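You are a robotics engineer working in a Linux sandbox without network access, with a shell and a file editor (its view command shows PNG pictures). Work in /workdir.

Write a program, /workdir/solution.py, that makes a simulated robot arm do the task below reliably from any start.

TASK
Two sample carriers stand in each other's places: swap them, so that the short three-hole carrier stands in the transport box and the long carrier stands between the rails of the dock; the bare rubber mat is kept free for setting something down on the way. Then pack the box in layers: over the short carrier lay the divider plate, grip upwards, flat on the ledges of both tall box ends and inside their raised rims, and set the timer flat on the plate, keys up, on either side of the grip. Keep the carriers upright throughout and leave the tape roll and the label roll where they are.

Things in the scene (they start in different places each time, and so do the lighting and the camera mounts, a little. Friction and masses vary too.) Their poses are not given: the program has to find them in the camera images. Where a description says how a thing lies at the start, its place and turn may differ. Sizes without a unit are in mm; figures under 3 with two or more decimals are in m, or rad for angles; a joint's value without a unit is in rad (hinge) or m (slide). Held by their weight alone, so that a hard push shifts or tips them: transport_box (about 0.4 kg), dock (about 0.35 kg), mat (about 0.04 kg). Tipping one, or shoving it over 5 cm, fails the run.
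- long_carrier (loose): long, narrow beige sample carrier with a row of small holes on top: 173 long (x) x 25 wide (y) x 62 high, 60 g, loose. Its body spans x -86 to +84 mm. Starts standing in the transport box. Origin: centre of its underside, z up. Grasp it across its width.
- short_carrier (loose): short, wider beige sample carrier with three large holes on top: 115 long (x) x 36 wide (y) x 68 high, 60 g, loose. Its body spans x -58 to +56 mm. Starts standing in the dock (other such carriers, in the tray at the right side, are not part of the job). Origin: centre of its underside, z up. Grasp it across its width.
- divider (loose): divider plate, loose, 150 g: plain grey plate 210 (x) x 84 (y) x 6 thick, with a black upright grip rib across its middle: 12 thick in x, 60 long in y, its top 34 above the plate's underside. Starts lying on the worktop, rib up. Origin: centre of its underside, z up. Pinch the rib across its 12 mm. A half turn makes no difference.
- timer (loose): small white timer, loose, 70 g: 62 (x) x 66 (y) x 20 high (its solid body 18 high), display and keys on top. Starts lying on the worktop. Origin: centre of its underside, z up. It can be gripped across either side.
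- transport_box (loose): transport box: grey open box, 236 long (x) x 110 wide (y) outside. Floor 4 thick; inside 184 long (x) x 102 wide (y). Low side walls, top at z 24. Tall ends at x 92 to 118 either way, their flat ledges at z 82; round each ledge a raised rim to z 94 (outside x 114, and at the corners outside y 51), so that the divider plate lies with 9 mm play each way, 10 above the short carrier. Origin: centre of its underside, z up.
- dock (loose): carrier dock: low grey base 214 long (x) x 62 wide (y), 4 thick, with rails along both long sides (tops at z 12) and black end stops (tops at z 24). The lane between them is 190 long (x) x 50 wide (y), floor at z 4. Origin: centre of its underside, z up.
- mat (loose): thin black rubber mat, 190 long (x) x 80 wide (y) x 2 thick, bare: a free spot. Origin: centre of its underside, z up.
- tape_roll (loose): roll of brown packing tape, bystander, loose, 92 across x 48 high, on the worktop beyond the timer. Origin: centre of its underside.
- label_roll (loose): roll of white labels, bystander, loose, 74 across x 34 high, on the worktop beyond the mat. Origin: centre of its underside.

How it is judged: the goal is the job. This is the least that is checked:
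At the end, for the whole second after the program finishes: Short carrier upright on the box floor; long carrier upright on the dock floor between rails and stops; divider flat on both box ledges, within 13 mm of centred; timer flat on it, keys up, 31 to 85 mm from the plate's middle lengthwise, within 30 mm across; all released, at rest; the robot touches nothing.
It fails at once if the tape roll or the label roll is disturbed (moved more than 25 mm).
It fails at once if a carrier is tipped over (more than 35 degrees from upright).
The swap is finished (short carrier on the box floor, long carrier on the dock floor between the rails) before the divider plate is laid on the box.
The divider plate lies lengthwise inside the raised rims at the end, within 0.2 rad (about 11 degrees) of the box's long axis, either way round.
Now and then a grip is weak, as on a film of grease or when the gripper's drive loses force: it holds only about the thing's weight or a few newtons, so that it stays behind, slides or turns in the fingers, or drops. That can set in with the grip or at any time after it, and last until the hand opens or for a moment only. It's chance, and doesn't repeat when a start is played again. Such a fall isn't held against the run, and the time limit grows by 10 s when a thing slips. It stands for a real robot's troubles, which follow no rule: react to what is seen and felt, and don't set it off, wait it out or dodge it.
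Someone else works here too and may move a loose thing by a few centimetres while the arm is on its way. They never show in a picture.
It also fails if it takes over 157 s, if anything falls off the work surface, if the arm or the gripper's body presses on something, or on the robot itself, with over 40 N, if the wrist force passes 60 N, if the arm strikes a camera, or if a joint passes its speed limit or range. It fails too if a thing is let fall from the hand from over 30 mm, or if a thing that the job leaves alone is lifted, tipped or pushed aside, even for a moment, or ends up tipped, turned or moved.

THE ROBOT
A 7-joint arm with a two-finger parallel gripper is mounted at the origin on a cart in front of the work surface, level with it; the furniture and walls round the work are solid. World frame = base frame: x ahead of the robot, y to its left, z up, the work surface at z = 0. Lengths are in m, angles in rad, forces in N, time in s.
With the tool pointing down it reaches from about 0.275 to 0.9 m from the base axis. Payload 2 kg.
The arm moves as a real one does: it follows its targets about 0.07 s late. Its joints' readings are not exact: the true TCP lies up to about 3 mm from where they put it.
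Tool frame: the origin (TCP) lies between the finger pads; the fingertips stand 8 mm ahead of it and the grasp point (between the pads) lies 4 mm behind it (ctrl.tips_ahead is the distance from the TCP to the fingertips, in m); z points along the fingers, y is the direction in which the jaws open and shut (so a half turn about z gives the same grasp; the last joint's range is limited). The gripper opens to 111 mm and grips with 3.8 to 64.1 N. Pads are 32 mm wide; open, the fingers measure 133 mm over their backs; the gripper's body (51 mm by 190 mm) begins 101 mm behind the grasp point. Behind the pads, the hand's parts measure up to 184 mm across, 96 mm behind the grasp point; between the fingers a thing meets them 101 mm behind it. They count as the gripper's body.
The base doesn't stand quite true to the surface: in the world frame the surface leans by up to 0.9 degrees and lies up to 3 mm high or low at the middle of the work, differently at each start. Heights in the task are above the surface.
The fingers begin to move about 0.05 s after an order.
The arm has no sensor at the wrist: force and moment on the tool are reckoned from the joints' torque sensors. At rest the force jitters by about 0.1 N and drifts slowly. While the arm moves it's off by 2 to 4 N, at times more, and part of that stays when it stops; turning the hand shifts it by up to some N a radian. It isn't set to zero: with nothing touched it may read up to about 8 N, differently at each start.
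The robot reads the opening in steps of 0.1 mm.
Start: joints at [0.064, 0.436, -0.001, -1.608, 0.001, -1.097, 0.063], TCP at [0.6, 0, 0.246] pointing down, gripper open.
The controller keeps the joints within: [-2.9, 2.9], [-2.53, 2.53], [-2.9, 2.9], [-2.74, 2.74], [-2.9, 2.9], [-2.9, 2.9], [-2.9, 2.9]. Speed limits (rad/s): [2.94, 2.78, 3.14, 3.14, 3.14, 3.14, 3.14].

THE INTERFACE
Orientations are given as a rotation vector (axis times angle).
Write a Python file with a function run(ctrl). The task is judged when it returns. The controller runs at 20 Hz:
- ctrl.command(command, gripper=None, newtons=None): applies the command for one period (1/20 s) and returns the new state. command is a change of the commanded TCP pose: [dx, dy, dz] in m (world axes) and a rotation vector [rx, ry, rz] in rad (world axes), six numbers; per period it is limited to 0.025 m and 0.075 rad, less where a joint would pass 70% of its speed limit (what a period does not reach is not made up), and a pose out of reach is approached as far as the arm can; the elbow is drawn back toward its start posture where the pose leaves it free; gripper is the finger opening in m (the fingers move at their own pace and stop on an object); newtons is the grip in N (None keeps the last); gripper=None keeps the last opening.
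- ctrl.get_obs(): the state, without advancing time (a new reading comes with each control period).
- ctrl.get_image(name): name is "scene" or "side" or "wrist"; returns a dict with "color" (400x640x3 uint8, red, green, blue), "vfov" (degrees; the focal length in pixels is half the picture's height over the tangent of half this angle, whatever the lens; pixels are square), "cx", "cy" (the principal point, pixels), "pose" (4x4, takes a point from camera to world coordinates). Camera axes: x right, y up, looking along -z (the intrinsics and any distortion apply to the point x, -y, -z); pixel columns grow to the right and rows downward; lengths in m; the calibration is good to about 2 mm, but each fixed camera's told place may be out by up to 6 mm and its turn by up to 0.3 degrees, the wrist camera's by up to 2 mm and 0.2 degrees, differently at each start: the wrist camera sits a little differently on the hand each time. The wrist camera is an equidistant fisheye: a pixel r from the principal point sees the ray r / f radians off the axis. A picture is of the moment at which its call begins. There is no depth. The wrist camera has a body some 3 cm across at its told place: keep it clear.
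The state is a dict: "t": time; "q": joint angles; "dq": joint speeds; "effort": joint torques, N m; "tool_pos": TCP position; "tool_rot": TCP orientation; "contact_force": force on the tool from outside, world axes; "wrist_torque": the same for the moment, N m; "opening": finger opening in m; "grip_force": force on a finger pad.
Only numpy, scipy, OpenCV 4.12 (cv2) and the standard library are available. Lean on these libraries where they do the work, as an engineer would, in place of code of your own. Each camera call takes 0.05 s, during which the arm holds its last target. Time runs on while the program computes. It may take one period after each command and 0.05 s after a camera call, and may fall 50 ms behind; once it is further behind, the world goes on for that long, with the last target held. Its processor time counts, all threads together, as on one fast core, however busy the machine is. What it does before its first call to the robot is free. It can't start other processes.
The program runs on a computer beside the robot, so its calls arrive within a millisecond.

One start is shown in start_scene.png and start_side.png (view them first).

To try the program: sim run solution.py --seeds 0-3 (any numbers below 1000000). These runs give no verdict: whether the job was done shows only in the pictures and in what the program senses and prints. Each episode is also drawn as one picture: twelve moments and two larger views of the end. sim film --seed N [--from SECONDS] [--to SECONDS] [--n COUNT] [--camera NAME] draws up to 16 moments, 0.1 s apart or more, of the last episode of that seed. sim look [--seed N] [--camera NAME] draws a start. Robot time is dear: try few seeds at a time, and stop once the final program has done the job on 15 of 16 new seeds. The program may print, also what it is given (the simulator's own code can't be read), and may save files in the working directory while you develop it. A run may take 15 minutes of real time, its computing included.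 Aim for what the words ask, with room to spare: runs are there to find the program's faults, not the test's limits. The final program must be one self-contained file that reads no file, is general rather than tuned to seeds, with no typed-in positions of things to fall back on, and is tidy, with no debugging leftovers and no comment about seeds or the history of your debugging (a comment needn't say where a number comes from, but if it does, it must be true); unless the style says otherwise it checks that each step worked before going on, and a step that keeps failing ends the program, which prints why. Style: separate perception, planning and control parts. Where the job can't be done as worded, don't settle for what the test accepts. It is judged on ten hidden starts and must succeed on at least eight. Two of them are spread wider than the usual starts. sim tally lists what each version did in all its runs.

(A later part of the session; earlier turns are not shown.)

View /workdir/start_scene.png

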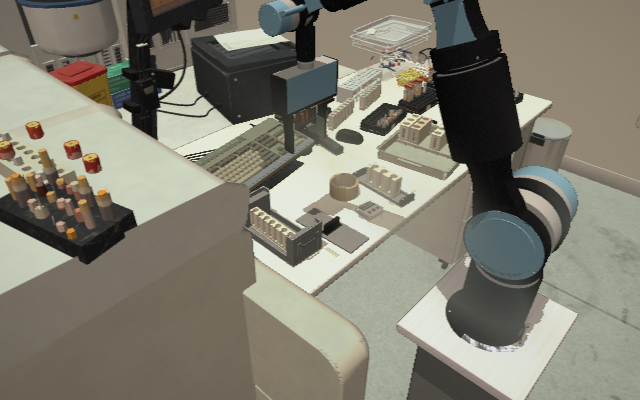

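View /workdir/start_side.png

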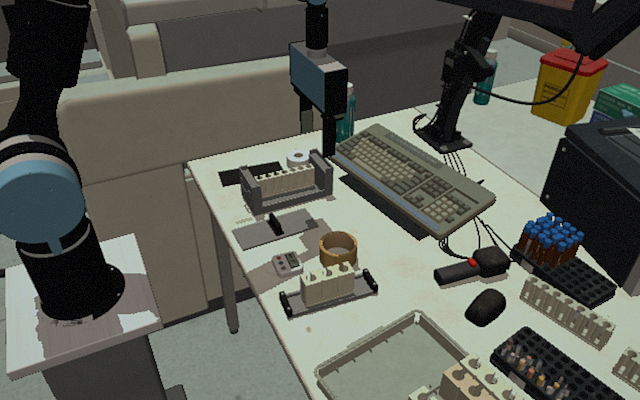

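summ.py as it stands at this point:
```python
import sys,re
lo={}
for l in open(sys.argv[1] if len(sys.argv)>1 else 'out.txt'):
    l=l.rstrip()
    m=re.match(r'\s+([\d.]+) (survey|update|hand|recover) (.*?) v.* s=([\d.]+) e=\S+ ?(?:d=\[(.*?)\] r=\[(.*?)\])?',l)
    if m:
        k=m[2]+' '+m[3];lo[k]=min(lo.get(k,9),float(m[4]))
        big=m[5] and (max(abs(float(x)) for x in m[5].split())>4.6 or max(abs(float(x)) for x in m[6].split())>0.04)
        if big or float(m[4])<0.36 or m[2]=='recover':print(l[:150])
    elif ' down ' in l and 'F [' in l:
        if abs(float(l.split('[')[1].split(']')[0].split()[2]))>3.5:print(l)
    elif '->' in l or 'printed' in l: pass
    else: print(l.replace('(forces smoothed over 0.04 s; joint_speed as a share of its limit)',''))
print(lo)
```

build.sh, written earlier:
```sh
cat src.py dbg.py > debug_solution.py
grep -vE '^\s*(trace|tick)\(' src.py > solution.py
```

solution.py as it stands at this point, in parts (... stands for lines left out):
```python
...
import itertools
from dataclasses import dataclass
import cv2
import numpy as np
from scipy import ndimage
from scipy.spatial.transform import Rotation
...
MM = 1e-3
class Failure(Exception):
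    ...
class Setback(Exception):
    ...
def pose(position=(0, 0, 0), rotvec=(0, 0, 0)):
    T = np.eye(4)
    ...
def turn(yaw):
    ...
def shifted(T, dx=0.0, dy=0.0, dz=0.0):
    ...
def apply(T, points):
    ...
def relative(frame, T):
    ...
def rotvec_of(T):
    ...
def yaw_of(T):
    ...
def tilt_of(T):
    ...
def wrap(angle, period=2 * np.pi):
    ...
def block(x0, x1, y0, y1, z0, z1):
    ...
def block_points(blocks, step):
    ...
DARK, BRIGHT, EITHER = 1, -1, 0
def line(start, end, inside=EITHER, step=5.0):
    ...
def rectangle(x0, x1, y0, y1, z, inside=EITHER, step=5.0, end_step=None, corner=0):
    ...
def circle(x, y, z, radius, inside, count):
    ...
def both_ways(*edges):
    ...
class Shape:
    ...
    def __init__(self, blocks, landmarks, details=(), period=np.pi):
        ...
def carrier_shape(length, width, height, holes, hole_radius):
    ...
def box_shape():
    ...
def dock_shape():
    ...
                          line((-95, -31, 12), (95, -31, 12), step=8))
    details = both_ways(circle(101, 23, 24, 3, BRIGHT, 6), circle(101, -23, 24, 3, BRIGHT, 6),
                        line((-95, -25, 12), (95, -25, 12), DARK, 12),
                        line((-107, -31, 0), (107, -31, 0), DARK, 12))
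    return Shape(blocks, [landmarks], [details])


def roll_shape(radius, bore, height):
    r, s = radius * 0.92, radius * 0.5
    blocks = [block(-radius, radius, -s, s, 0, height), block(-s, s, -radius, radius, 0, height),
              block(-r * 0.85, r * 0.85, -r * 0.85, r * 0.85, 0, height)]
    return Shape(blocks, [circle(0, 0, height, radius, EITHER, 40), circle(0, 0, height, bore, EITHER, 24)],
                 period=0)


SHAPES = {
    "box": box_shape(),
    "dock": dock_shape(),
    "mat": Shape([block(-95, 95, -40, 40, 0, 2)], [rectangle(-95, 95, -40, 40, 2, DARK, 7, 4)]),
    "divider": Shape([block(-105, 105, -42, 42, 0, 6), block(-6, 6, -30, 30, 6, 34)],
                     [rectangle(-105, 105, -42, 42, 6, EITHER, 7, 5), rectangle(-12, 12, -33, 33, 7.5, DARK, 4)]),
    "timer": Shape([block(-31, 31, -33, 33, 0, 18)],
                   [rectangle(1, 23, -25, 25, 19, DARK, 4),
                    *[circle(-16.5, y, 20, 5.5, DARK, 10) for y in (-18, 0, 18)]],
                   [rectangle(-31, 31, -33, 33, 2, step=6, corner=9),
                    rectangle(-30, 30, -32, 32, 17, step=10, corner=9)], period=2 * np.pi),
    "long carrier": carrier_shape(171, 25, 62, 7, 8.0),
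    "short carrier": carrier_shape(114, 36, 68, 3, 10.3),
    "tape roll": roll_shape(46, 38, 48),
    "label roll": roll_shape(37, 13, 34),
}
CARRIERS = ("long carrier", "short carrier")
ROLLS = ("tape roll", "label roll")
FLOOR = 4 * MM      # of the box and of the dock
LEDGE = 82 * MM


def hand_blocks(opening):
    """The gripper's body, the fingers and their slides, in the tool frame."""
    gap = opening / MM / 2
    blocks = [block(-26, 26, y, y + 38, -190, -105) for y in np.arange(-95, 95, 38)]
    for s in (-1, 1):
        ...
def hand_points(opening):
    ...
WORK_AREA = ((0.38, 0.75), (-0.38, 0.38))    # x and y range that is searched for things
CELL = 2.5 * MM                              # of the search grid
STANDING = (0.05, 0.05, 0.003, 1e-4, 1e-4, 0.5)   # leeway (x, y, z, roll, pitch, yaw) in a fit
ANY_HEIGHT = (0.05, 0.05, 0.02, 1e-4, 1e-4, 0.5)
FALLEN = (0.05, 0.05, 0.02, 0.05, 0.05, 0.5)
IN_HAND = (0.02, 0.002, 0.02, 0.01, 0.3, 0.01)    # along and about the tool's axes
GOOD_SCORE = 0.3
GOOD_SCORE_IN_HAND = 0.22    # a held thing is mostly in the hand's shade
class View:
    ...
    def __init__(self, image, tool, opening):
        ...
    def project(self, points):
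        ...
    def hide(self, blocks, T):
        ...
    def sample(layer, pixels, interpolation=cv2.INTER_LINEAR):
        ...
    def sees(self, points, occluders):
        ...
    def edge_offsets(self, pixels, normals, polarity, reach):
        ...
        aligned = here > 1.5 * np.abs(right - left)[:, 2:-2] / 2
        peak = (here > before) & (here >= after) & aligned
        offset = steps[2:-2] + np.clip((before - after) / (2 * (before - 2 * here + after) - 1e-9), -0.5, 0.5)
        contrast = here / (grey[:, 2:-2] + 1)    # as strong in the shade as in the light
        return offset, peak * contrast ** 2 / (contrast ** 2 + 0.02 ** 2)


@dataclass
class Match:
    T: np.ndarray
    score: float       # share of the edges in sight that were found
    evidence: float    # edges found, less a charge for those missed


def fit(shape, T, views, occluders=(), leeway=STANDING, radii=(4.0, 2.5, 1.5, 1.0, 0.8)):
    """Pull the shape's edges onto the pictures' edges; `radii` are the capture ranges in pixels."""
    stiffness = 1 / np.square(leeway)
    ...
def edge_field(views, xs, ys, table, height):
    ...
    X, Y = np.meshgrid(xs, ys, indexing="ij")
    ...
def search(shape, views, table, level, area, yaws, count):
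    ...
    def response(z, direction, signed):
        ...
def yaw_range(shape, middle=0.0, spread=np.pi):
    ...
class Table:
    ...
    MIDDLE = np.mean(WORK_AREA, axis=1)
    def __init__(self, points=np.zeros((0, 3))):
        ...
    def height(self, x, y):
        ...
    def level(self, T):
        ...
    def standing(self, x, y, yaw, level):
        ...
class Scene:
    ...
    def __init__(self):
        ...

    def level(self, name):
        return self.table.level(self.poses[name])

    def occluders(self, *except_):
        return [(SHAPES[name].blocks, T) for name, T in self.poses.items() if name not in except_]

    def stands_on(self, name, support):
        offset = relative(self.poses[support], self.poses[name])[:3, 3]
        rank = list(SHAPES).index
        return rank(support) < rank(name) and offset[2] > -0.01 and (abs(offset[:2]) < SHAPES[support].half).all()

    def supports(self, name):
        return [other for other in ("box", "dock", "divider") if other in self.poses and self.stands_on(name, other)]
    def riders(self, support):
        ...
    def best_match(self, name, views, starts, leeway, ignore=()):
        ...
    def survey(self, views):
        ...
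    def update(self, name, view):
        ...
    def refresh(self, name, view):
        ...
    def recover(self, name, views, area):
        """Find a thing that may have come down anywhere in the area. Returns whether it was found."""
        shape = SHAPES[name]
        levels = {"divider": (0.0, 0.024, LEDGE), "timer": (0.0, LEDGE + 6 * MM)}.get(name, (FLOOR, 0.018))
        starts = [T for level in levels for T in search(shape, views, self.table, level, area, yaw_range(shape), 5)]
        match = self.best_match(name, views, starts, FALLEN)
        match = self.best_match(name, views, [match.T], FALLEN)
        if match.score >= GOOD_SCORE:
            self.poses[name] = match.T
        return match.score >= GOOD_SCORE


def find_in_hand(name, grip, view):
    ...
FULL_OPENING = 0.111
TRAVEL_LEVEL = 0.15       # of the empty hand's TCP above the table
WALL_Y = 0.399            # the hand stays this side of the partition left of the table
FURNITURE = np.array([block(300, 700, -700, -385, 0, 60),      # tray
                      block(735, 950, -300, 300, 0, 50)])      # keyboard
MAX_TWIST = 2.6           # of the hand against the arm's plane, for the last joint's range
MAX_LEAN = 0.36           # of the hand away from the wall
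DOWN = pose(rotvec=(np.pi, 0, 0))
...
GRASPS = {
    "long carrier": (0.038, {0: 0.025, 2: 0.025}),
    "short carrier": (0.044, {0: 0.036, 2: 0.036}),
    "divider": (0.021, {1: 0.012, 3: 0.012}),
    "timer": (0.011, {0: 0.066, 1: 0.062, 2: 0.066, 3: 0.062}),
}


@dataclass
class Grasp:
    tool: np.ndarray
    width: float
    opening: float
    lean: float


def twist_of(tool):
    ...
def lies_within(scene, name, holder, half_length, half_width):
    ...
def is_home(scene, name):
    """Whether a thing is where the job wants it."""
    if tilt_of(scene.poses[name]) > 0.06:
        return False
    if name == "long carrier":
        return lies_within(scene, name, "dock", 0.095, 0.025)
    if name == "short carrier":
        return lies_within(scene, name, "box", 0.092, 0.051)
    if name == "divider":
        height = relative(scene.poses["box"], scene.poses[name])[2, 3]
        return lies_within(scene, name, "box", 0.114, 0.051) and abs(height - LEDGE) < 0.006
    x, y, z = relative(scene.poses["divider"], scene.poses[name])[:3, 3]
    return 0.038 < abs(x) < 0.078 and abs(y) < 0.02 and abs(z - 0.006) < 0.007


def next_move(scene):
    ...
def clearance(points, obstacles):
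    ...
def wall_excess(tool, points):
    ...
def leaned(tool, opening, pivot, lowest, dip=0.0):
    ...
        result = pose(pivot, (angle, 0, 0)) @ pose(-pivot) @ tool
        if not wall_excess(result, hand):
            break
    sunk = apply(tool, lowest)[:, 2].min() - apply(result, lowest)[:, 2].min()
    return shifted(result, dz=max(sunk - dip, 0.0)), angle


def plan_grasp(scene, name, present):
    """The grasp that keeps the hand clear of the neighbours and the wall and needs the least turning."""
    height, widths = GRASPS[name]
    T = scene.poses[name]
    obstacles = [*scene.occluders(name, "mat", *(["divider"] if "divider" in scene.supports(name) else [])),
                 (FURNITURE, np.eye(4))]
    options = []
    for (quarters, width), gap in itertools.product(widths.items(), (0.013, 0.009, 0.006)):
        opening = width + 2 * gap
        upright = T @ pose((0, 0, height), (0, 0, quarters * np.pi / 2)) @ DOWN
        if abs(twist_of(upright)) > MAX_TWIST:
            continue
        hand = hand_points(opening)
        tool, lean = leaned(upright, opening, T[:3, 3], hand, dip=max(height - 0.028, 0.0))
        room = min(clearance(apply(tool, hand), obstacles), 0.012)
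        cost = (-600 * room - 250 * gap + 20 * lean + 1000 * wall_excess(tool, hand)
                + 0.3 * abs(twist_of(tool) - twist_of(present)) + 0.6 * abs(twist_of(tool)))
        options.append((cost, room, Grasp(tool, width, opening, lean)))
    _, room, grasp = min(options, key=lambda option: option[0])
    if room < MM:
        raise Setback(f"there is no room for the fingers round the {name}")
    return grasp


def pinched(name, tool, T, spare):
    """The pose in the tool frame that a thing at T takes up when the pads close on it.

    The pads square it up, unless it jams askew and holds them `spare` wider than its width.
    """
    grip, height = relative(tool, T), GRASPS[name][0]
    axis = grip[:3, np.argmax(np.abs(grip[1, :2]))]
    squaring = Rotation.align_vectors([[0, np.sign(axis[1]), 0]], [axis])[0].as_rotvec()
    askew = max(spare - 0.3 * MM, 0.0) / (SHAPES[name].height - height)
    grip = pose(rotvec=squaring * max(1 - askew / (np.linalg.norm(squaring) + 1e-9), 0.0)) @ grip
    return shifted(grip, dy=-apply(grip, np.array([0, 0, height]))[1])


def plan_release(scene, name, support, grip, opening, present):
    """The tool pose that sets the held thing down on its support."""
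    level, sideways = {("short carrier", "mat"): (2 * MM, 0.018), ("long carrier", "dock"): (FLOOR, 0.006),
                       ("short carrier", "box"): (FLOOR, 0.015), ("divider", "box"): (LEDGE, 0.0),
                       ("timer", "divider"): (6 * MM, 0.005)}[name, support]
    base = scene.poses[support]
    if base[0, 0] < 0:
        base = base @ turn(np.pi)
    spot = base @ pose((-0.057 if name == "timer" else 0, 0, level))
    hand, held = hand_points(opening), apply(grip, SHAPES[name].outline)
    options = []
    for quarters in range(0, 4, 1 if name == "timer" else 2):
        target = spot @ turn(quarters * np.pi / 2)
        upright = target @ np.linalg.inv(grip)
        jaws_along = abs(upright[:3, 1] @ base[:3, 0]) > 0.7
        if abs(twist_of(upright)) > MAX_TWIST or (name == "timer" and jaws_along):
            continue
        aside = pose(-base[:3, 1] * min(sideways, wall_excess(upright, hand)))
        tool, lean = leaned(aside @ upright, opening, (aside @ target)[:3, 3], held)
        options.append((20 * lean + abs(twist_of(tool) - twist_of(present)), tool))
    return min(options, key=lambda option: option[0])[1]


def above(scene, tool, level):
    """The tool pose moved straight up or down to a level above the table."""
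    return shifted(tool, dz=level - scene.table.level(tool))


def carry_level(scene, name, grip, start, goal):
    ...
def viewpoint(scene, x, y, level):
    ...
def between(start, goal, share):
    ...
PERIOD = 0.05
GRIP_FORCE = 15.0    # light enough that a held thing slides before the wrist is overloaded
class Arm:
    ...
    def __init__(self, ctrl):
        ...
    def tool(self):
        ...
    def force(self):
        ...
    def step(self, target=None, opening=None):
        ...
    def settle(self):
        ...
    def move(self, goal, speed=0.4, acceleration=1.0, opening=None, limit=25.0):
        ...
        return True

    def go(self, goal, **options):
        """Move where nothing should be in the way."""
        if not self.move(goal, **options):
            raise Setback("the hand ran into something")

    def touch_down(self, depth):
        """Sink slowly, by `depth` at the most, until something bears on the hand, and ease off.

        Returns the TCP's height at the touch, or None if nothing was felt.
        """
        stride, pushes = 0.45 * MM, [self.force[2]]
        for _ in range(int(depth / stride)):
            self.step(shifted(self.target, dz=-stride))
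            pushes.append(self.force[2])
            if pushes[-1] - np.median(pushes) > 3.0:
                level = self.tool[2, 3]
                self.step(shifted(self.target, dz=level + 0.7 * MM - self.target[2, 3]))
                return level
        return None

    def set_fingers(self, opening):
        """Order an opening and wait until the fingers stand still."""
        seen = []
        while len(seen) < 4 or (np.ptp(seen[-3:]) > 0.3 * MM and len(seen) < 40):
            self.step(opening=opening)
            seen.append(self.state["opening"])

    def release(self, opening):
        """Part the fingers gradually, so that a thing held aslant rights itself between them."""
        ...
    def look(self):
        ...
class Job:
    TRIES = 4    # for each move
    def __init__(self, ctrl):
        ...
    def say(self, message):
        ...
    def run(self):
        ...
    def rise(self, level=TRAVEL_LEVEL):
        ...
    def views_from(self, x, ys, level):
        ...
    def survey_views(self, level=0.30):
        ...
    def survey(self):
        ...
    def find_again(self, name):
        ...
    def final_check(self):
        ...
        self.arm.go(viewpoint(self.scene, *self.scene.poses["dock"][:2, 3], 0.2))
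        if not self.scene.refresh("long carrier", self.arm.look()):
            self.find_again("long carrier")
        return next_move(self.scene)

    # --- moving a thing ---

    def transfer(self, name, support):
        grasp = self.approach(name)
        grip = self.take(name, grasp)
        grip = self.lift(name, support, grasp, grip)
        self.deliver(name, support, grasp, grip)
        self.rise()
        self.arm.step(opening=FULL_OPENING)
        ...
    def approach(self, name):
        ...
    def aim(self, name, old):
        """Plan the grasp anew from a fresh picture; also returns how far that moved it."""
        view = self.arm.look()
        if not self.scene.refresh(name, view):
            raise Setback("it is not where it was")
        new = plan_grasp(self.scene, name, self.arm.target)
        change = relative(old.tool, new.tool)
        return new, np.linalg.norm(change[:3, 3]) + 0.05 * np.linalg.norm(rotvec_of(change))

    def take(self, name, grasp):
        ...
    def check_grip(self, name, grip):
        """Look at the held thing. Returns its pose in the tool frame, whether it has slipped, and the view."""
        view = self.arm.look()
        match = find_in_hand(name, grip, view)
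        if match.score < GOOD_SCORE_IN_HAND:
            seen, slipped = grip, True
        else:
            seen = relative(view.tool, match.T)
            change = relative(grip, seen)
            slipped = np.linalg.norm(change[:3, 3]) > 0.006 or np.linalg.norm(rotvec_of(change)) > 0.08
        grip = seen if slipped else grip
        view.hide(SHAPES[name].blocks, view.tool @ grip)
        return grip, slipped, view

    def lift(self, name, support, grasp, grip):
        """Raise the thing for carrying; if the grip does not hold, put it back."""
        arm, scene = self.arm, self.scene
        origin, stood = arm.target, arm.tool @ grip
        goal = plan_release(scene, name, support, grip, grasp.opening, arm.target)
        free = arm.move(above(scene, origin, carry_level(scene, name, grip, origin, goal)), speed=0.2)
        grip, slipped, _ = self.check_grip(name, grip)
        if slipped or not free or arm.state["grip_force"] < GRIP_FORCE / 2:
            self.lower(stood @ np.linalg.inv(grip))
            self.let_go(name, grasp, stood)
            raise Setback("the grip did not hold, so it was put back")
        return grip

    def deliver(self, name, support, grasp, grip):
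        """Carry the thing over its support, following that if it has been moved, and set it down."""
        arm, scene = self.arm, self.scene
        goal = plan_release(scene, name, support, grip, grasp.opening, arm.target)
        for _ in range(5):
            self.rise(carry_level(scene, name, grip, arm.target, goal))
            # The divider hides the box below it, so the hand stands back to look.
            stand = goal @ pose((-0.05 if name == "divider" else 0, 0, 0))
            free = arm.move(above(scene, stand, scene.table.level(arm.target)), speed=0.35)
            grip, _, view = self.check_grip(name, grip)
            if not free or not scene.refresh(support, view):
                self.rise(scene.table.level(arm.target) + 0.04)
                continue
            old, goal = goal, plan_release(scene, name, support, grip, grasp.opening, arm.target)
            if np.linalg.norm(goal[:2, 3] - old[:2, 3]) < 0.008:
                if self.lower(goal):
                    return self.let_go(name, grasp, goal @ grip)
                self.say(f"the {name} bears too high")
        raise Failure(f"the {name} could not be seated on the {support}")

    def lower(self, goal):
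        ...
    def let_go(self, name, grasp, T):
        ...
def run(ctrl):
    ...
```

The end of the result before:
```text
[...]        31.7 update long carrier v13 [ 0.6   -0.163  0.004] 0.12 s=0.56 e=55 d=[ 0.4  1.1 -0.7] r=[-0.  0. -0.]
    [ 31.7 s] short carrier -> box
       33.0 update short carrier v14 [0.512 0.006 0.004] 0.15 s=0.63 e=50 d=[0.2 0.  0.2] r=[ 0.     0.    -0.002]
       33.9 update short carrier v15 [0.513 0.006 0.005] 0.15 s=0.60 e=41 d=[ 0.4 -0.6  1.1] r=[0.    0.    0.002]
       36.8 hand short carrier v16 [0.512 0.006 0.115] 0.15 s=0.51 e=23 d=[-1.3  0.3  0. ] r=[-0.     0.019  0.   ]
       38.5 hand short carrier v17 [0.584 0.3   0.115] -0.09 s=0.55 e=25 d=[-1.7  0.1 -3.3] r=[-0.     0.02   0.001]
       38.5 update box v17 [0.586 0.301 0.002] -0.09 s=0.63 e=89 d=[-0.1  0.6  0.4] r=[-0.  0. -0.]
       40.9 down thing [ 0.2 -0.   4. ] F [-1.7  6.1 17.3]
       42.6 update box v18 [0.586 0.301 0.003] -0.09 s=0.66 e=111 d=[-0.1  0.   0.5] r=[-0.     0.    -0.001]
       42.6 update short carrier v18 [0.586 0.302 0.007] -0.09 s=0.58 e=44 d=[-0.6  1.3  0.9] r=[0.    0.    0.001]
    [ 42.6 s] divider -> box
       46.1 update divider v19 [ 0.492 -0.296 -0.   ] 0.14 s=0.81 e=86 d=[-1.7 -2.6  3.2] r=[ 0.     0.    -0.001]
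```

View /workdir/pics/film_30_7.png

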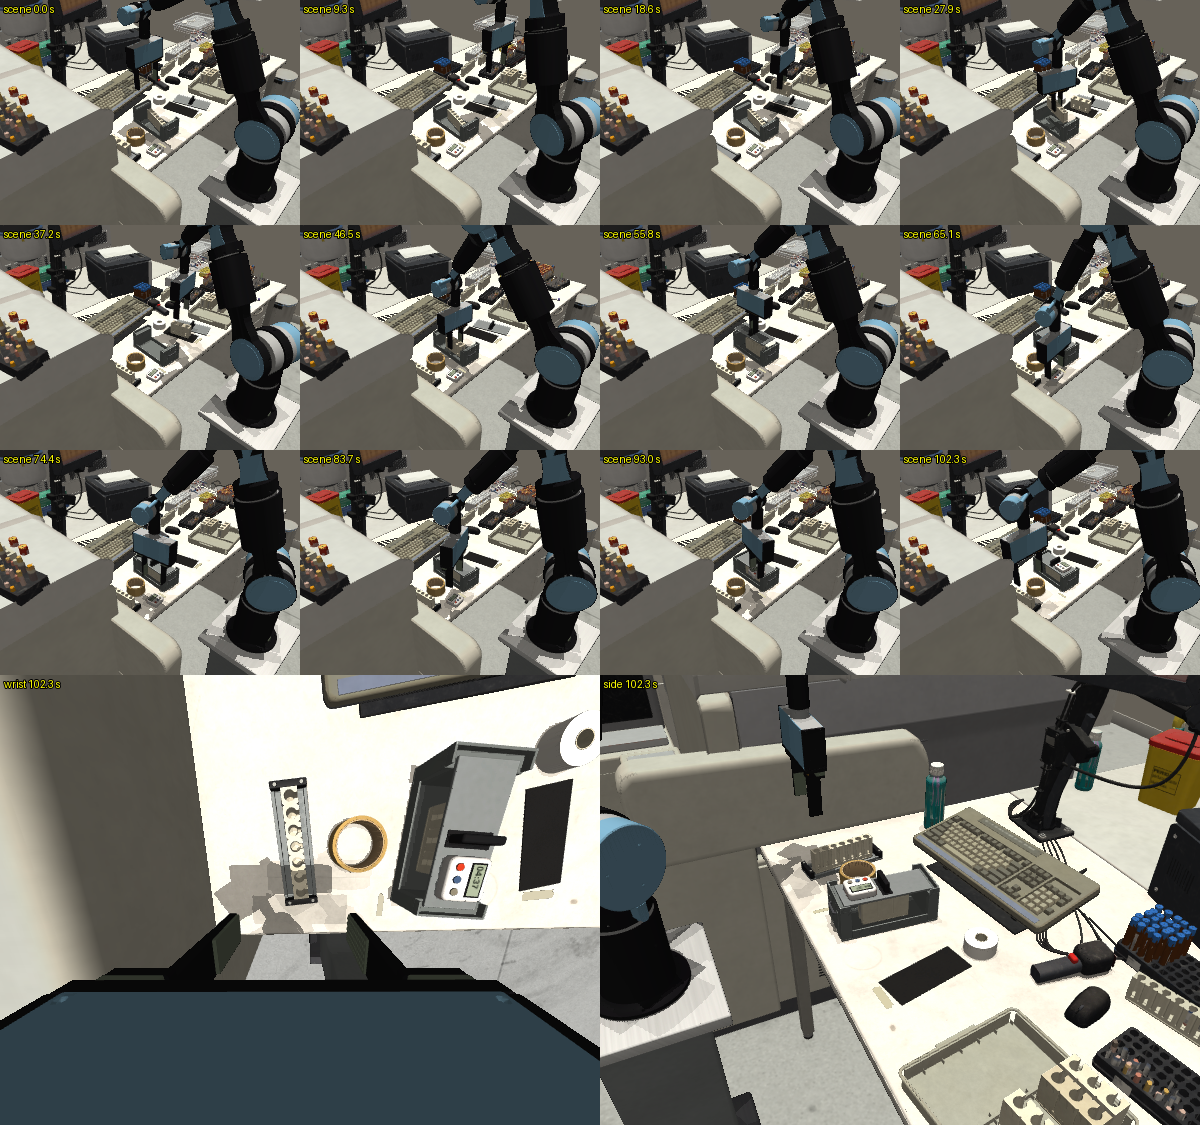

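```bash
cd /workdir; python3 - <<'E'
exec(open('ed.py').read())
span("    def touch_down","    def set_fingers",'''    def touch_down(self, depth):
        """Sink slowly, by `depth` at the most, until something bears on the hand, and ease off.

        Returns the TCP's height at the touch, or None if nothing was felt.
        """
        stride, pushes = 0.45 * MM, [self.force[2]] * 3
        for _ in range(int(depth / stride)):
            self.step(shifted(self.target, dz=-stride))
            pushes.append(self.force[2])
            rises = np.array(pushes[-3:]) - np.median(pushes)
            sliding = self.held_width and rises.min() > 1.3    # a weak grip passes on only a slight push
            if rises[-1] > 3.0 or sliding:
                height = self.tool[2, 3]
                for _ in range(3):
                    self.step(shifted(self.target, dz=height + 0.7 * MM - self.target[2, 3]))
                return height
        return None

''')
span("def plan_grasp","def pinched",'''def room_for(scene, points, name, support):
    """Clearance, up to a cap, between points and all but the thing itself and the floors it stands on."""
    obstacles = [(SHAPES[other].blocks[1:] if other in support else SHAPES[other].blocks, T)
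                 for other, T in scene.poses.items() if other not in (name, "mat")]
    return min(clearance(points, [*obstacles, (FURNITURE, np.eye(4))]), 0.01)


def plan_grasp(scene, name, present, turn_cost=0.3):
    """The grasp that keeps the hand clear of the neighbours and the wall and needs the least turning."""
    height, widths = GRASPS[name]
    T = scene.poses[name]
    options = []
    for (quarters, width), gap in itertools.product(widths.items(), (0.013, 0.009, 0.006)):
        opening = width + 2 * gap
        upright = T @ pose((0, 0, height), (0, 0, quarters * np.pi / 2)) @ DOWN
        if abs(twist_of(upright)) > MAX_TWIST:
            continue
        hand = hand_points(opening)
        tool, lean = leaned(upright, opening, T[:3, 3], hand, dip=max(height - 0.028, 0.0))
        room = room_for(scene, apply(tool, hand), name, scene.supports(name))
        if room > MM:
            cost = (-600 * room - 250 * gap + 20 * lean + 1000 * wall_excess(tool, hand)
                    + turn_cost * abs(twist_of(tool) - twist_of(present)) + 0.6 * abs(twist_of(tool)))
            options.append((cost, Grasp(tool, width, opening, lean)))
    if not options:
        raise Setback("there is no room for the fingers round it")
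    return min(options, key=lambda option: option[0])[1]


''')
rep("name, support):\n    \"\"\"Clearance","name, supports):\n    \"\"\"Clearance")
rep("if other in support else","if other in supports else")
rep("new = plan_grasp(self.scene, name, self.arm.target)","new = plan_grasp(self.scene, name, self.arm.target, turn_cost=2.5)")
span('''    for quarters in range(0, 4, 1 if''','''def above(''','''    for quarters, share in itertools.product(range(0, 4, 1 if name == "timer" else 2), (1.0, 0.5, 0.0)):
        target = spot @ turn(quarters * np.pi / 2)
        upright = target @ np.linalg.inv(grip)
        jaws_along = abs(upright[:3, 1] @ base[:3, 0]) > 0.7
        if abs(twist_of(upright)) > MAX_TWIST or (name == "timer" and jaws_along):
            continue
        aside = pose(-base[:3, 1] * share * min(sideways, wall_excess(upright, hand)))
        tool, lean = leaned(aside @ upright, opening, (aside @ target)[:3, 3], held)
        room = room_for(scene, apply(tool, hand), name, [support])
        options.append((-600 * room + 20 * lean + abs(twist_of(tool) - twist_of(present)), tool))
    return min(options, key=lambda option: option[0])[1]


''')
rep('''    """The tool pose that sets the held thing down on its support."""
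    level, sideways = {("short carrier", "mat"): (2 * MM, 0.018), ("long carrier", "dock"): (FLOOR, 0.006),
                       ("short carrier", "box"): (FLOOR, 0.015), ("divider", "box"): (LEDGE, 0.0),
                       ("timer", "divider"): (6 * MM, 0.005)}[name, support]
''','''    """The tool pose that sets the held thing down on its support."""
    along, level, sideways = SPOTS[name, support]
''')
rep('''pose((-0.057 if name == "timer" else 0, 0, level))''','''pose((along, 0, level))''')
rep('''

@dataclass
class Grasp:''','''# Where a thing goes on a support: how far along it and how high, and how far aside it may go to avoid the wall.
SPOTS = {
    ("short carrier", "mat"): (0.0, 2 * MM, 0.018),
    ("long carrier", "dock"): (0.0, FLOOR, 0.006),
    ("short carrier", "box"): (0.0, FLOOR, 0.015),
    ("divider", "box"): (0.0, LEDGE, 0.0),
    ("timer", "divider"): (-0.057, PLATE, 0.005),
}


@dataclass
class Grasp:''')
rep("LEDGE = 82 * MM\n","LEDGE = 82 * MM     # of the box\nPLATE = 6 * MM      # thickness of the divider\n")
rep("LEDGE + 6 * MM","LEDGE + PLATE")
rep("abs(z - 0.006) < 0.007","abs(z - PLATE) < 0.008")
rep('''        return lies_within(scene, name, "box", 0.114, 0.051) and abs(height - LEDGE) < 0.006''',
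'''        # Until it is loaded it must lie clear of the rims, so that it cannot be resting on one.
        slack = 1.5 * MM if scene.riders(name) else -3 * MM
        return lies_within(scene, name, "box", 0.114 + slack, 0.051 + slack) and -0.009 < height - LEDGE < 0.006''')
rep('''            old, goal = goal, plan_release(scene, name, support, grip, grasp.opening, arm.target)
            if np.linalg.norm(goal[:2, 3] - old[:2, 3]) < 0.008:''','''            goal = plan_release(scene, name, support, grip, grasp.opening, arm.target)
            if np.linalg.norm(scene.poses[support][:2, 3] - expected) < 0.008:''')
rep('''            # The divider hides''','''            expected = scene.poses[support][:2, 3]
            # The divider hides''')
span('''        if match.score < GOOD_SCORE_IN_HAND''','''        view.hide(''','''        slipped = match.score < GOOD_SCORE_IN_HAND
        if not slipped:
            change = relative(view.tool @ grip, match.T)
            slipped = np.linalg.norm(change[:3, 3]) > 0.006 or np.linalg.norm(rotvec_of(change)) > 0.08
            if slipped or abs(change[2, 3]) > 0.0025:
                grip = relative(view.tool, match.T)
''')
span("def roll_shape","SHAPES = {",'''def roll_shape(radius, bore, height):
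    steps = [(radius, radius / 2), (radius / 2, radius), (0.8 * radius, 0.8 * radius)]
    return Shape([block(-x, x, -y, y, 0, height) for x, y in steps],
                 [circle(0, 0, height, radius, EITHER, 40), circle(0, 0, height, bore, EITHER, 24)], period=0)


''')
save()
E
sh build.sh; sim run debug_solution.py --seeds 100-107 > out.txt; python3 summ.py
```

```text
seed 100: ran (76.26 s, 1.86 s of it while the program computed)
  peaks : {'wrist_N': 15.93, 'joint_speed': 0.38}
    [ 74.9 s] done
      END long carrier [ 0.6 -0.9  2.2] 0.005
      END short carrier [ 0.1 -0.5  3.8] -0.001
      END divider [ 0.2 -0.  79.2] -0.004
      END timer [-57.4  -0.9   7.7] -0.003
      LOG logs/19545_2014.pkl
seed 101: ran (78.98 s, 2.03 s of it while the program computed)
  peaks : {'wrist_N': 31.98, 'joint_speed': 0.37}
       31.9 down thing [ 0.4 -0.1 -3.6] F [ 3.8 -5.7 -0.7]
    [ 77.6 s] done
      END long carrier [ 0.2 -0.7  3. ] 0.003
      END short carrier [ 0.3 -0.3  2.2] 0.004
      END divider [ 1.  -0.6 79.5] 0.002
      END timer [-56.4  -1.2   6.4] 1.57
      LOG logs/19517_2015.pkl
seed 102: ran (94.04 s, 2.34 s of it while the program computed)
  peaks : {'wrist_N': 18.13, 'joint_speed': 0.38}; upsets: ['divider was moved 26 mm at 9.9 s']
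       50.4 update divider v19 [ 0.466 -0.001 -0.003] 0.17 s=0.77 e=82 d=[-25.1   9.6  -0.1] r=[ 0.    -0.     0.002]
    [ 55.1 s] divider: it slipped out of the fingers
       59.1 recover divider v22 [ 0.466 -0.009 -0.003] 0.11 s=0.84 e=177
    [ 92.7 s] done
      END long carrier [-0.4 -1.2  2.9] -0.0
      END short carrier [ 0.4 -0.2  3.3] 0.002
      END divider [-1.   1.5 78.9] -0.001
      END timer [-56.8  -0.9   7.5] -0.0
      LOG logs/19547_2017.pkl
seed 103: ran (86.87 s, 2.07 s of it while the program computed)
  peaks : {'wrist_N': 20.3, 'joint_speed': 0.38}; upsets: ['divider was moved 18 mm at 21.5 s']
       29.1 down thing [ 0.   0.  -3.6] F [ 1.5 -0.1  5.7]
       43.9 update divider v19 [ 0.611 -0.277 -0.002] 1.03 s=0.80 e=88 d=[-18.3  -9.5   2.2] r=[ 0. -0. -0.]
    [ 62.6 s] timer: it slipped out of the fingers
       67.9 recover timer v27 [ 0.448 -0.332 -0.004] 1.48 s=0.80 e=94
    [ 85.5 s] done
      END long carrier [-0.1 -1.9  2.7] -0.001
      END short carrier [ 0.2 -0.7  3.3] 0.001
      END divider [-1.9  1.  79. ] -0.0
      END timer [-56.4  -1.5   7.2] -0.005
      LOG logs/19533_2016.pkl
seed 104: ran (75.64 s, 1.94 s of it while the program computed)
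  peaks : {'wrist_N': 16.15, 'joint_speed': 0.4}
       70.1 down thing [ 0.4 -0.1  3.8] F [ 0.5 -2.3  2.5]
    [ 74.3 s] done
      END long carrier [ 0.3 -0.9  2.3] 0.003
      END short carrier [0.5 0.2 4.9] 0.001
      END divider [-0.9  1.  78.6] -0.0
      END timer [-57.3   0.    7.9] -0.001
      LOG logs/19618_2075.pkl
seed 105: ran (85.83 s, 2.08 s of it while the program computed)
  peaks : {'wrist_N': 19.68, 'joint_speed': 0.28}; upsets: ['divider was moved 29 mm at 9.4 s']
    [ 13.3 s] short carrier: it slipped out of the fingers
       16.0 recover short carrier v6 [ 0.573 -0.285  0.007] 0.04 s=0.54 e=64
       38.8 down thing [ 0.2  0.  -4.2] F [2.4 0.5 1.8]
       56.4 update divider v23 [ 0.514 -0.139  0.004] 0.02 s=0.78 e=77 d=[16.7 17.9  1.9] r=[0.    0.    0.003]
       78.8 update box v32 [ 0.6   -0.017  0.005] 0.02 s=0.49 e=45 d=[ 5.7 -0.5  0.8] r=[-0.    -0.     0.002]
    [ 84.5 s] done
      END long carrier [-0.1 -2.4  3.2] 0.006
      END short carrier [ 0.3 -1.3  4.8] 0.004
      END divider [-2.8  0.8 78.8] 0.004
      END timer [-56.4  -2.2   6.3] -0.001
      LOG logs/19664_2083.pkl
seed 106: ran (77.98 s, 2.08 s of it while the program computed)
  peaks : {'wrist_N': 17.84, 'joint_speed': 0.42}
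       26.4 hand long carrier v12 [ 0.518 -0.177  0.12 ] -0.08 s=0.46 e=26 d=[ 4.4 -1.   2.1] r=[ 0.002 -0.059  0.   ]
    [ 76.6 s] done
      END long carrier [ 0.2 -0.7  2.4] 0.005
      END short carrier [ 0.8 -0.1  3.1] 0.001
      END divider [-0.3  0.4 80.6] -0.004
      END timer [-57.2  -0.6   6.1] 1.558
      LOG logs/19643_2091.pkl
seed 107: ran (74.18 s, 2.08 s of it while the program computed)
  peaks : {'wrist_N': 20.66, 'joint_speed': 0.37}
       24.0 hand long carrier v11 [ 0.498 -0.275  0.119] 0.05 s=0.53 e=32 d=[ 2.9 -1.2  1. ] r=[ 0.002 -0.043 -0.001]
    [ 72.8 s] done
      END long carrier [ 0.3 -0.7  2.5] 0.004
      END short carrier [0.5 0.1 4.2] 0.002
      END divider [-1.3  0.4 79.4] 0.003
      END timer [-57.2  -1.2   6.5] 1.561
      LOG logs/19639_2094.pkl
seed 100 drawn, picture: /workdir/pics/film_38_100.png
seed 101 drawn, picture: /workdir/pics/film_38_101.png
seed 102 drawn, picture: /workdir/pics/film_38_102.png
seed 103 drawn, picture: /workdir/pics/film_38_103.png
seed 104 drawn, picture: /workdir/pics/film_38_104.png
seed 105 drawn, picture: /workdir/pics/film_38_105.png
seed 106 drawn, picture: /workdir/pics/film_38_106.png
seed 107 drawn, picture: /workdir/pics/film_38_107.png
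8 run
{'survey box': 0.56, 'survey long carrier': 0.59, 'survey short carrier': 0.48, 'survey dock': 0.41, 'survey mat': 0.8, 'survey divider': 0.69, 'survey timer': 0.66, 'survey tape roll': 0.7, 'survey label roll': 0.51, 'update dock': 0.52, 'update short carrier': 0.52, 'hand short carrier': 0.49, 'update mat': 0.72, 'update box': 0.37, 'update long carrier': 0.5, 'hand long carrier': 0.46, 'update divider': 0.69, 'hand divider': 0.67, 'update timer': 0.7, 'hand timer': 0.68, 'recover divider': 0.84, 'recover timer': 0.8, 'recover short carrier': 0.54}
```

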